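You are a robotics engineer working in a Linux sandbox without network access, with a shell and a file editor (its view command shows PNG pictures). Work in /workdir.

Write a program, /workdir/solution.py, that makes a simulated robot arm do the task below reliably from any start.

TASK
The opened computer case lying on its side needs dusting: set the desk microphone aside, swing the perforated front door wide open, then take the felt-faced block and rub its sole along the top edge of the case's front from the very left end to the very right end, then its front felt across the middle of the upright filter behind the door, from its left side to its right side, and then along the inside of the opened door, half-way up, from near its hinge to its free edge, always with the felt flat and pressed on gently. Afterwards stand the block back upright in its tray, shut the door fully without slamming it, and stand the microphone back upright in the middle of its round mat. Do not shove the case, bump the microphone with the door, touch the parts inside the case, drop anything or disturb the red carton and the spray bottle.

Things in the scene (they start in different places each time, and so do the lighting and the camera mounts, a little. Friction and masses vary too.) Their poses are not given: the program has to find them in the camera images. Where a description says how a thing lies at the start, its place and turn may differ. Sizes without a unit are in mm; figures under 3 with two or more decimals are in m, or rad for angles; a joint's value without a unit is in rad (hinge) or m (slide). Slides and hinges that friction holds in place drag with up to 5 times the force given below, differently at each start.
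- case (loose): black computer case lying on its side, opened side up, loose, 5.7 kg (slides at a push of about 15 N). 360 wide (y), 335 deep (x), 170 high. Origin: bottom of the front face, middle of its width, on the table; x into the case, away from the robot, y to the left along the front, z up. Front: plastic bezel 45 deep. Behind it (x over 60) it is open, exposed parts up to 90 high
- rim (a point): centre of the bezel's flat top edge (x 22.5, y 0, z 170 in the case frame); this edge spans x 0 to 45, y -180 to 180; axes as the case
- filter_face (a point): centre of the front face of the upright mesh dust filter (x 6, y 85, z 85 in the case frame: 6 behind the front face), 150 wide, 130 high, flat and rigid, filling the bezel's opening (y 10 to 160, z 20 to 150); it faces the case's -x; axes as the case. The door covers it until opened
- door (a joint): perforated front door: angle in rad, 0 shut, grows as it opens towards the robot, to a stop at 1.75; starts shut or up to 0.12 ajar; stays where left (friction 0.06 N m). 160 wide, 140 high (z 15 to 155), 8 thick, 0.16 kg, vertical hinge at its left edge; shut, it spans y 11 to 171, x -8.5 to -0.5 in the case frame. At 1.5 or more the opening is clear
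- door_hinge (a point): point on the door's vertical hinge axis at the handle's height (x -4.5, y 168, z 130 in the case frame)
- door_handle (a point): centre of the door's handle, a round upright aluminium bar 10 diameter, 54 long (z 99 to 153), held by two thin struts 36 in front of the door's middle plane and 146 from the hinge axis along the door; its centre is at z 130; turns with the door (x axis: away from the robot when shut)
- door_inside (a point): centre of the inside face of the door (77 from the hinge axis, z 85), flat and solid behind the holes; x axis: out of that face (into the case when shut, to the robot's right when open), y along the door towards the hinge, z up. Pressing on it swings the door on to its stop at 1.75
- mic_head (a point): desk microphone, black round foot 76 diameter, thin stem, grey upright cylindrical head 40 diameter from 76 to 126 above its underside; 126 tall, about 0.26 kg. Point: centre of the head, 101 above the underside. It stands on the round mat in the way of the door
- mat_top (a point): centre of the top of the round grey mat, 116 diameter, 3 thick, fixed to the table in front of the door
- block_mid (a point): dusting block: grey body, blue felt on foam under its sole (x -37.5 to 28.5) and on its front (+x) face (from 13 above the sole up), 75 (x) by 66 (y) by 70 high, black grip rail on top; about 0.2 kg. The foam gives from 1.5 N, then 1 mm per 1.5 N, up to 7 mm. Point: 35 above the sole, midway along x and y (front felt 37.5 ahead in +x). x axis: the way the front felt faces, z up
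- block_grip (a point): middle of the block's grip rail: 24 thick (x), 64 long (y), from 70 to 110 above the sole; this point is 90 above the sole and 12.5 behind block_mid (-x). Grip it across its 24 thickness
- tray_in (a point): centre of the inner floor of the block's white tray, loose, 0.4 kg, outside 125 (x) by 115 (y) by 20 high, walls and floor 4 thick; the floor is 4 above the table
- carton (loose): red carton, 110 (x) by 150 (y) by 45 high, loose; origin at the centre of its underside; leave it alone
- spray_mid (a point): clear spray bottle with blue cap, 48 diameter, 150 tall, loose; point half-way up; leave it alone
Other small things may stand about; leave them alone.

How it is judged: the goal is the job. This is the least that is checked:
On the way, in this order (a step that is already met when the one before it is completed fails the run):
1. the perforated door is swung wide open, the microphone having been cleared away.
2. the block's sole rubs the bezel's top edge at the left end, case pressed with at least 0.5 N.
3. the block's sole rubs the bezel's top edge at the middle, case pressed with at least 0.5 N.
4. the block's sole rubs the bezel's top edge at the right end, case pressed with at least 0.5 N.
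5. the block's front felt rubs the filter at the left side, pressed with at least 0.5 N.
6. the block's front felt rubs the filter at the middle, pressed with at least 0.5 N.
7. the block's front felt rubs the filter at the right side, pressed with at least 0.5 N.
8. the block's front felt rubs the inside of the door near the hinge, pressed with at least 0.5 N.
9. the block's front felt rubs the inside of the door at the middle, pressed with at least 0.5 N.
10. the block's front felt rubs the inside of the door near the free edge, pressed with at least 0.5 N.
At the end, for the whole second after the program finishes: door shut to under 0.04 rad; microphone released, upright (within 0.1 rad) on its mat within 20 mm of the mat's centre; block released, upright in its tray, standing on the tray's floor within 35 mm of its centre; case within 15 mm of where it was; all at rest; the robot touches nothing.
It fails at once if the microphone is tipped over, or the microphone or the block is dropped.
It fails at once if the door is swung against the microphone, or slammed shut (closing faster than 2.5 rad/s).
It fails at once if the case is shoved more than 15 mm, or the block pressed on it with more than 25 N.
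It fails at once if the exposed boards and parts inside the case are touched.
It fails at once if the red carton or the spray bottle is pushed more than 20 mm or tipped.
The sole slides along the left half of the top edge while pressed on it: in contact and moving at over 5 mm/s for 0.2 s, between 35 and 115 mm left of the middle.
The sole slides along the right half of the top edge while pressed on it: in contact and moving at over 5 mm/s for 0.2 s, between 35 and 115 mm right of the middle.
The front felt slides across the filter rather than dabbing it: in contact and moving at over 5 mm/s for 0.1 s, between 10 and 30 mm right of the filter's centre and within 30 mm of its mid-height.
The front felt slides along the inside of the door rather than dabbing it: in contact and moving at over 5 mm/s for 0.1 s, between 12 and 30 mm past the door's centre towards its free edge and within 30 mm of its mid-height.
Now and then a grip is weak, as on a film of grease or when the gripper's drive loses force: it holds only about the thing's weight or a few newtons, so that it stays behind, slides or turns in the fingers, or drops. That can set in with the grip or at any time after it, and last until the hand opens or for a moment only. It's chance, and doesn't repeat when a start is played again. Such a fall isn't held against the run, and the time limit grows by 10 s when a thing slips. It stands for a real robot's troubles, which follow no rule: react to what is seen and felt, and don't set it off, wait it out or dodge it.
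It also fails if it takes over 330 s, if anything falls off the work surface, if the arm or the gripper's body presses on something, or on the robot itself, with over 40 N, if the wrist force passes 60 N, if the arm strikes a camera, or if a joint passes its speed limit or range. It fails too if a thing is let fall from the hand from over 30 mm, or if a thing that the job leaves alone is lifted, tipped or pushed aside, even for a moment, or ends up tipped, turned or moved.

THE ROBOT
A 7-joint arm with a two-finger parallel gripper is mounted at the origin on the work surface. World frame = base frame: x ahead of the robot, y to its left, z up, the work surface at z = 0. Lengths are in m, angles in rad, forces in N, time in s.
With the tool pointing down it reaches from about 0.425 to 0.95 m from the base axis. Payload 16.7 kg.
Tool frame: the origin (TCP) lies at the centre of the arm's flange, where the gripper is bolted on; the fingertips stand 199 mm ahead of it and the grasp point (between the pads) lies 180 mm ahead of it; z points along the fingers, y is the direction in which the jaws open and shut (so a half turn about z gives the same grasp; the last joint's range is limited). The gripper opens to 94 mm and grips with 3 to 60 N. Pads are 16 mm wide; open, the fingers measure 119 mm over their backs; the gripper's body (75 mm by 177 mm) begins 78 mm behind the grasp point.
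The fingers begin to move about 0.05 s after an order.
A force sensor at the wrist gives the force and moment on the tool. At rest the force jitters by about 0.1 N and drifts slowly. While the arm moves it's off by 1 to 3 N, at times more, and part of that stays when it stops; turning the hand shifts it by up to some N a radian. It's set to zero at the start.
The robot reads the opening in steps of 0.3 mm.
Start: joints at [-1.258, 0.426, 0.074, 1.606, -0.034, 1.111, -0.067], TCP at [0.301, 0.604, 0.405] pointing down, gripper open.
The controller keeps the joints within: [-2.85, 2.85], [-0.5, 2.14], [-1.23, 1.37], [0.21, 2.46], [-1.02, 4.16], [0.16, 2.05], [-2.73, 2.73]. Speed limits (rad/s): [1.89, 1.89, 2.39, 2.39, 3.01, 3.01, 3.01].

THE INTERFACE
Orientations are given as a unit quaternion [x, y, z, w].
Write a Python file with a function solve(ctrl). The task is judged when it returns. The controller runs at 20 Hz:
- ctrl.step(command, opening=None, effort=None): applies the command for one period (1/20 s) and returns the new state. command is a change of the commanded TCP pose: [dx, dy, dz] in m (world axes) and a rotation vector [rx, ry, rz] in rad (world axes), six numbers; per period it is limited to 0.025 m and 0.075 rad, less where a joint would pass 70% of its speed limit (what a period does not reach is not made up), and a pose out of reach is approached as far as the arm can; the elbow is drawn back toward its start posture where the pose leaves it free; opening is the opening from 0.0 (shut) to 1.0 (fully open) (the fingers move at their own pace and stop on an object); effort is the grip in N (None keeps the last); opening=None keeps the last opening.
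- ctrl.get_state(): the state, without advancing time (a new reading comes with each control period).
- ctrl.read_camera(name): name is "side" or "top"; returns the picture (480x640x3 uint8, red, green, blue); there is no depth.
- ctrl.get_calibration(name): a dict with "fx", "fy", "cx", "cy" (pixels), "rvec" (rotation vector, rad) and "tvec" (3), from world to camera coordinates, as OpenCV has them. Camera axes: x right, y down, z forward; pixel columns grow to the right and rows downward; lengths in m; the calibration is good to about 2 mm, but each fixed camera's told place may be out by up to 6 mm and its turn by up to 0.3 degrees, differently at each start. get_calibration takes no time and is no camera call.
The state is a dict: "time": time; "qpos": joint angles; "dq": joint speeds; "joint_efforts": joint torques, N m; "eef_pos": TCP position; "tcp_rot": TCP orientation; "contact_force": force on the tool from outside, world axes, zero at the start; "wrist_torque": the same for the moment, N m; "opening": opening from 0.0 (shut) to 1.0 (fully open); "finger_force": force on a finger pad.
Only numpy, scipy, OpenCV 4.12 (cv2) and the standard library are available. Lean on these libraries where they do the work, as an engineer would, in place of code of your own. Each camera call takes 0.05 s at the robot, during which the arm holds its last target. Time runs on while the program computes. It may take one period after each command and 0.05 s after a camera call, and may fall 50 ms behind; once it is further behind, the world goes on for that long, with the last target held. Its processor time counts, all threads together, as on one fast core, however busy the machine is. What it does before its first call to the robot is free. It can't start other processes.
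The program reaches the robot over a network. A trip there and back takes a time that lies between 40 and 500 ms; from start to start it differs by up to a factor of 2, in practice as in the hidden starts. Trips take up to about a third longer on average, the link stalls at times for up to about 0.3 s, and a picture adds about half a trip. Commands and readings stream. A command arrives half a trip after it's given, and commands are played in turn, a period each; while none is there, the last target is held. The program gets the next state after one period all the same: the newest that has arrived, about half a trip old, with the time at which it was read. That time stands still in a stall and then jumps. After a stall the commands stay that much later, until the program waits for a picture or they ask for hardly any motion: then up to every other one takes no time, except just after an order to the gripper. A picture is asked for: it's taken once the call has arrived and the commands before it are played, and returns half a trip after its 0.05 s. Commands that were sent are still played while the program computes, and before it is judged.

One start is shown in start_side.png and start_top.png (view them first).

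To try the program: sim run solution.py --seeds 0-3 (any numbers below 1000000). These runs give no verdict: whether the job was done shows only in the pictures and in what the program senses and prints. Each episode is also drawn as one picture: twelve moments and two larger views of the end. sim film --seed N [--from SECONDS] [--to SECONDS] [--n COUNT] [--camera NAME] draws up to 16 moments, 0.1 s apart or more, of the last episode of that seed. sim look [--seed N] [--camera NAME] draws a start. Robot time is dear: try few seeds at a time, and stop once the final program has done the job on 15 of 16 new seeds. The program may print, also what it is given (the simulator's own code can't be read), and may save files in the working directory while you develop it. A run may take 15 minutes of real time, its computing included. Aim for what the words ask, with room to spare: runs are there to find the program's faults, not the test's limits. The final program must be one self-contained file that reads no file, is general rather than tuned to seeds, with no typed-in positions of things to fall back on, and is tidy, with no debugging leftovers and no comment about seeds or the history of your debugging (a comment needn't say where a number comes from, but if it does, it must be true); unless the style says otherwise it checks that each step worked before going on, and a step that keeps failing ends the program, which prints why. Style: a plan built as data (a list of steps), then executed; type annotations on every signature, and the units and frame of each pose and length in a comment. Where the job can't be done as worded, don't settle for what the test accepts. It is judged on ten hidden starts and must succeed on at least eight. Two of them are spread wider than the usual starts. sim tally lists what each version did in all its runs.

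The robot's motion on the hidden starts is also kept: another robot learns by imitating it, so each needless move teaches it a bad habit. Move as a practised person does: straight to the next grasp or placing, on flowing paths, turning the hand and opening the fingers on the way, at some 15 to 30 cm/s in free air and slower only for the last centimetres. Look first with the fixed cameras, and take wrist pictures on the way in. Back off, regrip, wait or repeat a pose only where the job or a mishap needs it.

View /workdir/start_side.png

View /workdir/start_top.png

```bash
cd /workdir; ls -la; sim --help; sim run --help; sim look --help; sim film --help; nproc; python3 -V; python3 -c "import cv2,scipy,numpy;print(cv2.__version__,scipy.__version__,numpy.__version__)"
```

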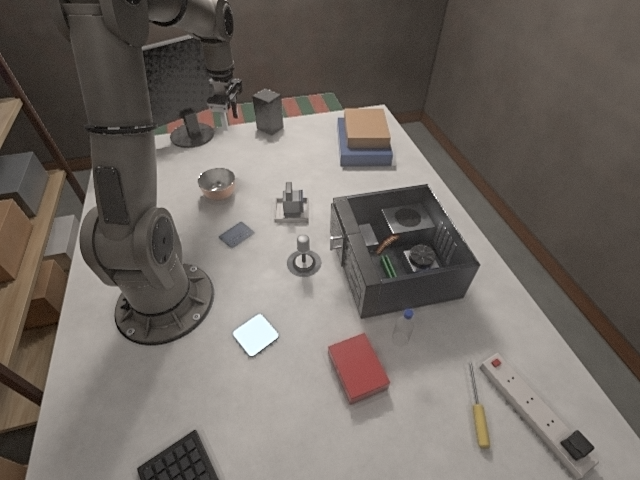

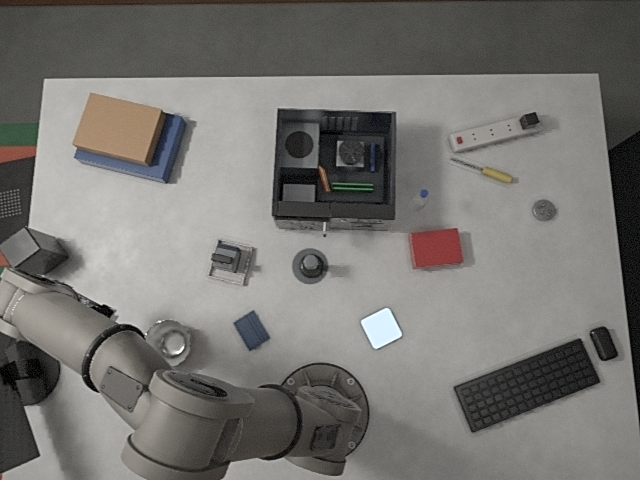

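```text
total 820
drwxr-xr-x  3 agent agent   4096 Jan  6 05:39 .
drwxr-xr-x 23 root  root    4096 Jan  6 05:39 ..
drwxr-xr-x  2 agent agent   4096 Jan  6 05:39 pics
-rw-r--r--  1 agent agent 401865 Jan  1  1970 start_side.png
-rw-r--r--  1 agent agent 420714 Jan  1  1970 start_top.png
usage: sim [-h] {run,look,film,tally} ...

positional arguments:
  {run,look,film,tally}

options:
  -h, --help            show this help message and exit
usage: sim run [-h] [--seeds SEEDS] [--film] program

positional arguments:
  program

options:
  -h, --help     show this help message and exit
  --seeds SEEDS
  --film
usage: sim look [-h] [--seed SEED] [--camera CAMERA]

options:
  -h, --help       show this help message and exit
  --seed SEED
  --camera CAMERA
usage: sim film [-h] [--seed SEED] [--from START] [--to STOP] [--n N]
                [--camera CAMERA]

options:
  -h, --help       show this help message and exit
  --seed SEED
  --from START
  --to STOP
  --n N
  --camera CAMERA
4
Python 3.13.15
4.12.0 1.16.1 2.3.5
```

```bash
cd /workdir; mkdir -p data; cat > grab.py <<'E'
import numpy as np, cv2, pickle, time, os, hashlib
def solve(ctrl):
    s=ctrl.get_state()
    d={'state':s}
    for n in ('top','side'):
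        d[n]=[ctrl.read_camera(n) for _ in range(3)]
        d[n+'_cal']=ctrl.get_calibration(n)
        print(n,d[n+'_cal'], ctrl.get_state()['time'])
    print(s)
    k=len(os.listdir('data'))
    h=hashlib.md5(repr(d['top_cal']).encode()).hexdigest()[:6]
    print('saved',h)
    pickle.dump(d,open(f'data/{h}.pkl','wb'))
E
time sim run grab.py --seeds 0-3; ls data pics; sim tally
```

```text
seed 0: ran (2.29 s)
  peaks (forces smoothed over 0.04 s; joint_speed as a share of its limit): {'wrist_N': 0.04, 'joint_speed': 0.0}
  printed:
    top {'fx': 507.3179385180338, 'fy': 507.3179385180338, 'cx': 317.0749045305972, 'cy': 234.5730356642799, 'rvec': array([ 2.11283265, -2.12812434,  0.2073247 ]), 'tvec': array([1.48599051e-03, 5.28967402e-01, 1.50141312e+00])} 0.4583
    side {'fx': 376.081291065756, 'fy': 376.081291065756, 'cx': 324.28340691850246, 'cy': 236.2071757964792, 'rvec': array([ 2.36614694, -0.36616397,  0.15163692]), 'tvec': array([-0.49293445,  0.19408459,  1.1163273 ])} 0.9583
    {'time': 0.0, 'qpos': array([-1.25851342,  0.42671872,  0.07387684,  1.60661089, -0.03409854,
            1.11076348, -0.06707483]), 'dq': array([-1.96162331e-03, -7.40366973e-04, -1.64572016e-03, -3.81171059e-05,
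            8.67823701e-04,  3.25783683e-03,  3.04429085e-04]), 'joint_efforts': array([-1.52412519e-02, -9.35836641e+01,  3.67333121e+00, -4.54182494e+01,
           -5.03385618e-02,  2.12328951e-02,  1.55907891e-02]), 'eef_pos': array([0.3006863 , 0.60412512, 0.40398338]), 'tcp_rot': array([ 2.28859770e-01,  9.73459204e-01, -6.13398607e-04, -9.13037643e-05]), 'contact_force': array([0., 0., 0.]), 'wrist_torque': array([-0.00162221, -0.0010493 , -0.00244006]), 'finger_force': 0.0, 'opening': 0.9984998404085539}
    saved d2adeb
seed 1: ran (2.07 s)
  peaks (forces smoothed over 0.04 s; joint_speed as a share of its limit): {'wrist_N': 0.04, 'joint_speed': 0.0}
  printed:
    top {'fx': 507.3179385180338, 'fy': 507.3179385180338, 'cx': 317.0749045305972, 'cy': 234.5730356642799, 'rvec': array([ 2.07441588, -2.15498411,  0.2060227 ]), 'tvec': array([0.03210223, 0.52207269, 1.5235854 ])} 0.3583
    side {'fx': 376.081291065756, 'fy': 376.081291065756, 'cx': 324.28340691850246, 'cy': 236.2071757964792, 'rvec': array([ 2.37008972, -0.40888678,  0.13313541]), 'tvec': array([-0.47995158,  0.21815104,  1.12099456])} 0.7417
    {'time': 0.0, 'qpos': array([-1.25849722,  0.42673357,  0.07385424,  1.60659476, -0.03409396,
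            1.11080635, -0.06710686]), 'dq': array([-1.67064038e-03, -1.37453776e-06,  2.15071720e-03,  1.68332359e-03,
            1.11760540e-03,  1.74740830e-03,  8.74517667e-04]), 'joint_efforts': array([-1.29887090e-02, -9.35669030e+01,  3.68138886e+00, -4.53982972e+01,
           -3.54080241e-02,  2.76703156e-02,  1.53283560e-02]), 'eef_pos': array([0.3006851 , 0.60412627, 0.40397992]), 'tcp_rot': array([ 2.28871998e-01,  9.73456315e-01, -6.33927606e-04, -9.68358238e-05]), 'contact_force': array([0., 0., 0.]), 'wrist_torque': array([ 0.00240787, -0.0055091 ,  0.00162992]), 'finger_force': 0.0, 'opening': 0.9984998404085539}
    saved be9eec
seed 2: ran (2.28 s)
  peaks (forces smoothed over 0.04 s; joint_speed as a share of its limit): {'wrist_N': 0.04, 'joint_speed': 0.0}
  printed:
    top {'fx': 507.3179385180338, 'fy': 507.3179385180338, 'cx': 317.0749045305972, 'cy': 234.5730356642799, 'rvec': array([ 2.14264682, -2.11260359,  0.23168742]), 'tvec': array([-0.01052325,  0.53170185,  1.52959228])} 0.4583
    side {'fx': 376.081291065756, 'fy': 376.081291065756, 'cx': 324.28340691850246, 'cy': 236.2071757964792, 'rvec': array([ 2.39414279, -0.40182384,  0.16364024]), 'tvec': array([-0.50411543,  0.20337465,  1.1297661 ])} 0.9417
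    {'time': 0.0, 'qpos': array([-1.2584754 ,  0.42673412,  0.07386466,  1.60660938, -0.03411159,
            1.11081935, -0.06709607]), 'dq': array([ 0.00126869,  0.00079256,  0.00119476, -0.0014888 ,  0.00087196,
            0.00073208,  0.00025942]), 'joint_efforts': array([-1.55436278e-02, -9.35822878e+01,  3.65633813e+00, -4.54184322e+01,
           -4.57466912e-02,  2.23704442e-02, -2.53894504e-03]), 'eef_pos': array([0.30069846, 0.60411104, 0.40397341]), 'tcp_rot': array([ 2.28886008e-01,  9.73453012e-01, -6.46728261e-04, -1.04655156e-04]), 'contact_force': array([0., 0., 0.]), 'wrist_torque': array([ 0.00060641,  0.0031637 , -0.00172307]), 'finger_force': 0.0, 'opening': 0.9984998404085539}
    saved 3e4f60
seed 3: ran (2.32 s)
  peaks (forces smoothed over 0.04 s; joint_speed as a share of its limit): {'wrist_N': 0.04, 'joint_speed': 0.0}
  printed:
    top {'fx': 507.3179385180338, 'fy': 507.3179385180338, 'cx': 317.0749045305972, 'cy': 234.5730356642799, 'rvec': array([ 2.15288879, -2.10432269,  0.17885735]), 'tvec': array([0.01143442, 0.50971469, 1.53758919])} 0.4583
    side {'fx': 376.081291065756, 'fy': 376.081291065756, 'cx': 324.28340691850246, 'cy': 236.2071757964792, 'rvec': array([ 2.37383809, -0.38700907,  0.16291409]), 'tvec': array([-0.48043996,  0.20045075,  1.1006951 ])} 0.9833
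    {'time': 0.0, 'qpos': array([-1.25849112,  0.42673121,  0.07384847,  1.60660754, -0.03407215,
            1.11079781, -0.06709096]), 'dq': array([ 2.29997261e-04,  1.18528777e-03, -3.90428592e-04, -1.02549359e-03,
           -9.20941244e-05, -9.73768434e-04, -7.96556666e-08]), 'joint_efforts': array([ 1.47321492e-03, -9.35751302e+01,  3.66508890e+00, -4.54337393e+01,
           -4.61824481e-02,  3.20989829e-02,  1.88264605e-02]), 'eef_pos': array([0.30068763, 0.60412094, 0.40397569]), 'tcp_rot': array([ 2.28860138e-01,  9.73459103e-01, -6.36349563e-04, -8.85457787e-05]), 'contact_force': array([0., 0., 0.]), 'wrist_torque': array([-0.00160254, -0.00222783, -0.00340673]), 'finger_force': 0.0, 'opening': 0.9984998404085539}
    saved a8c63d
4 run
data:
3e4f60.pkl
a8c63d.pkl
be9eec.pkl
d2adeb.pkl

pics:
version 1, grab.py: 4 runs, on seeds 0-3; peak wrist force 0 N, highest fall 0 mm, largest shift of a thing to be left alone 0 mm
The program as it stands hasn't run.

real	0m6.706s
user	0m0.024s
sys	0m0.009s
```

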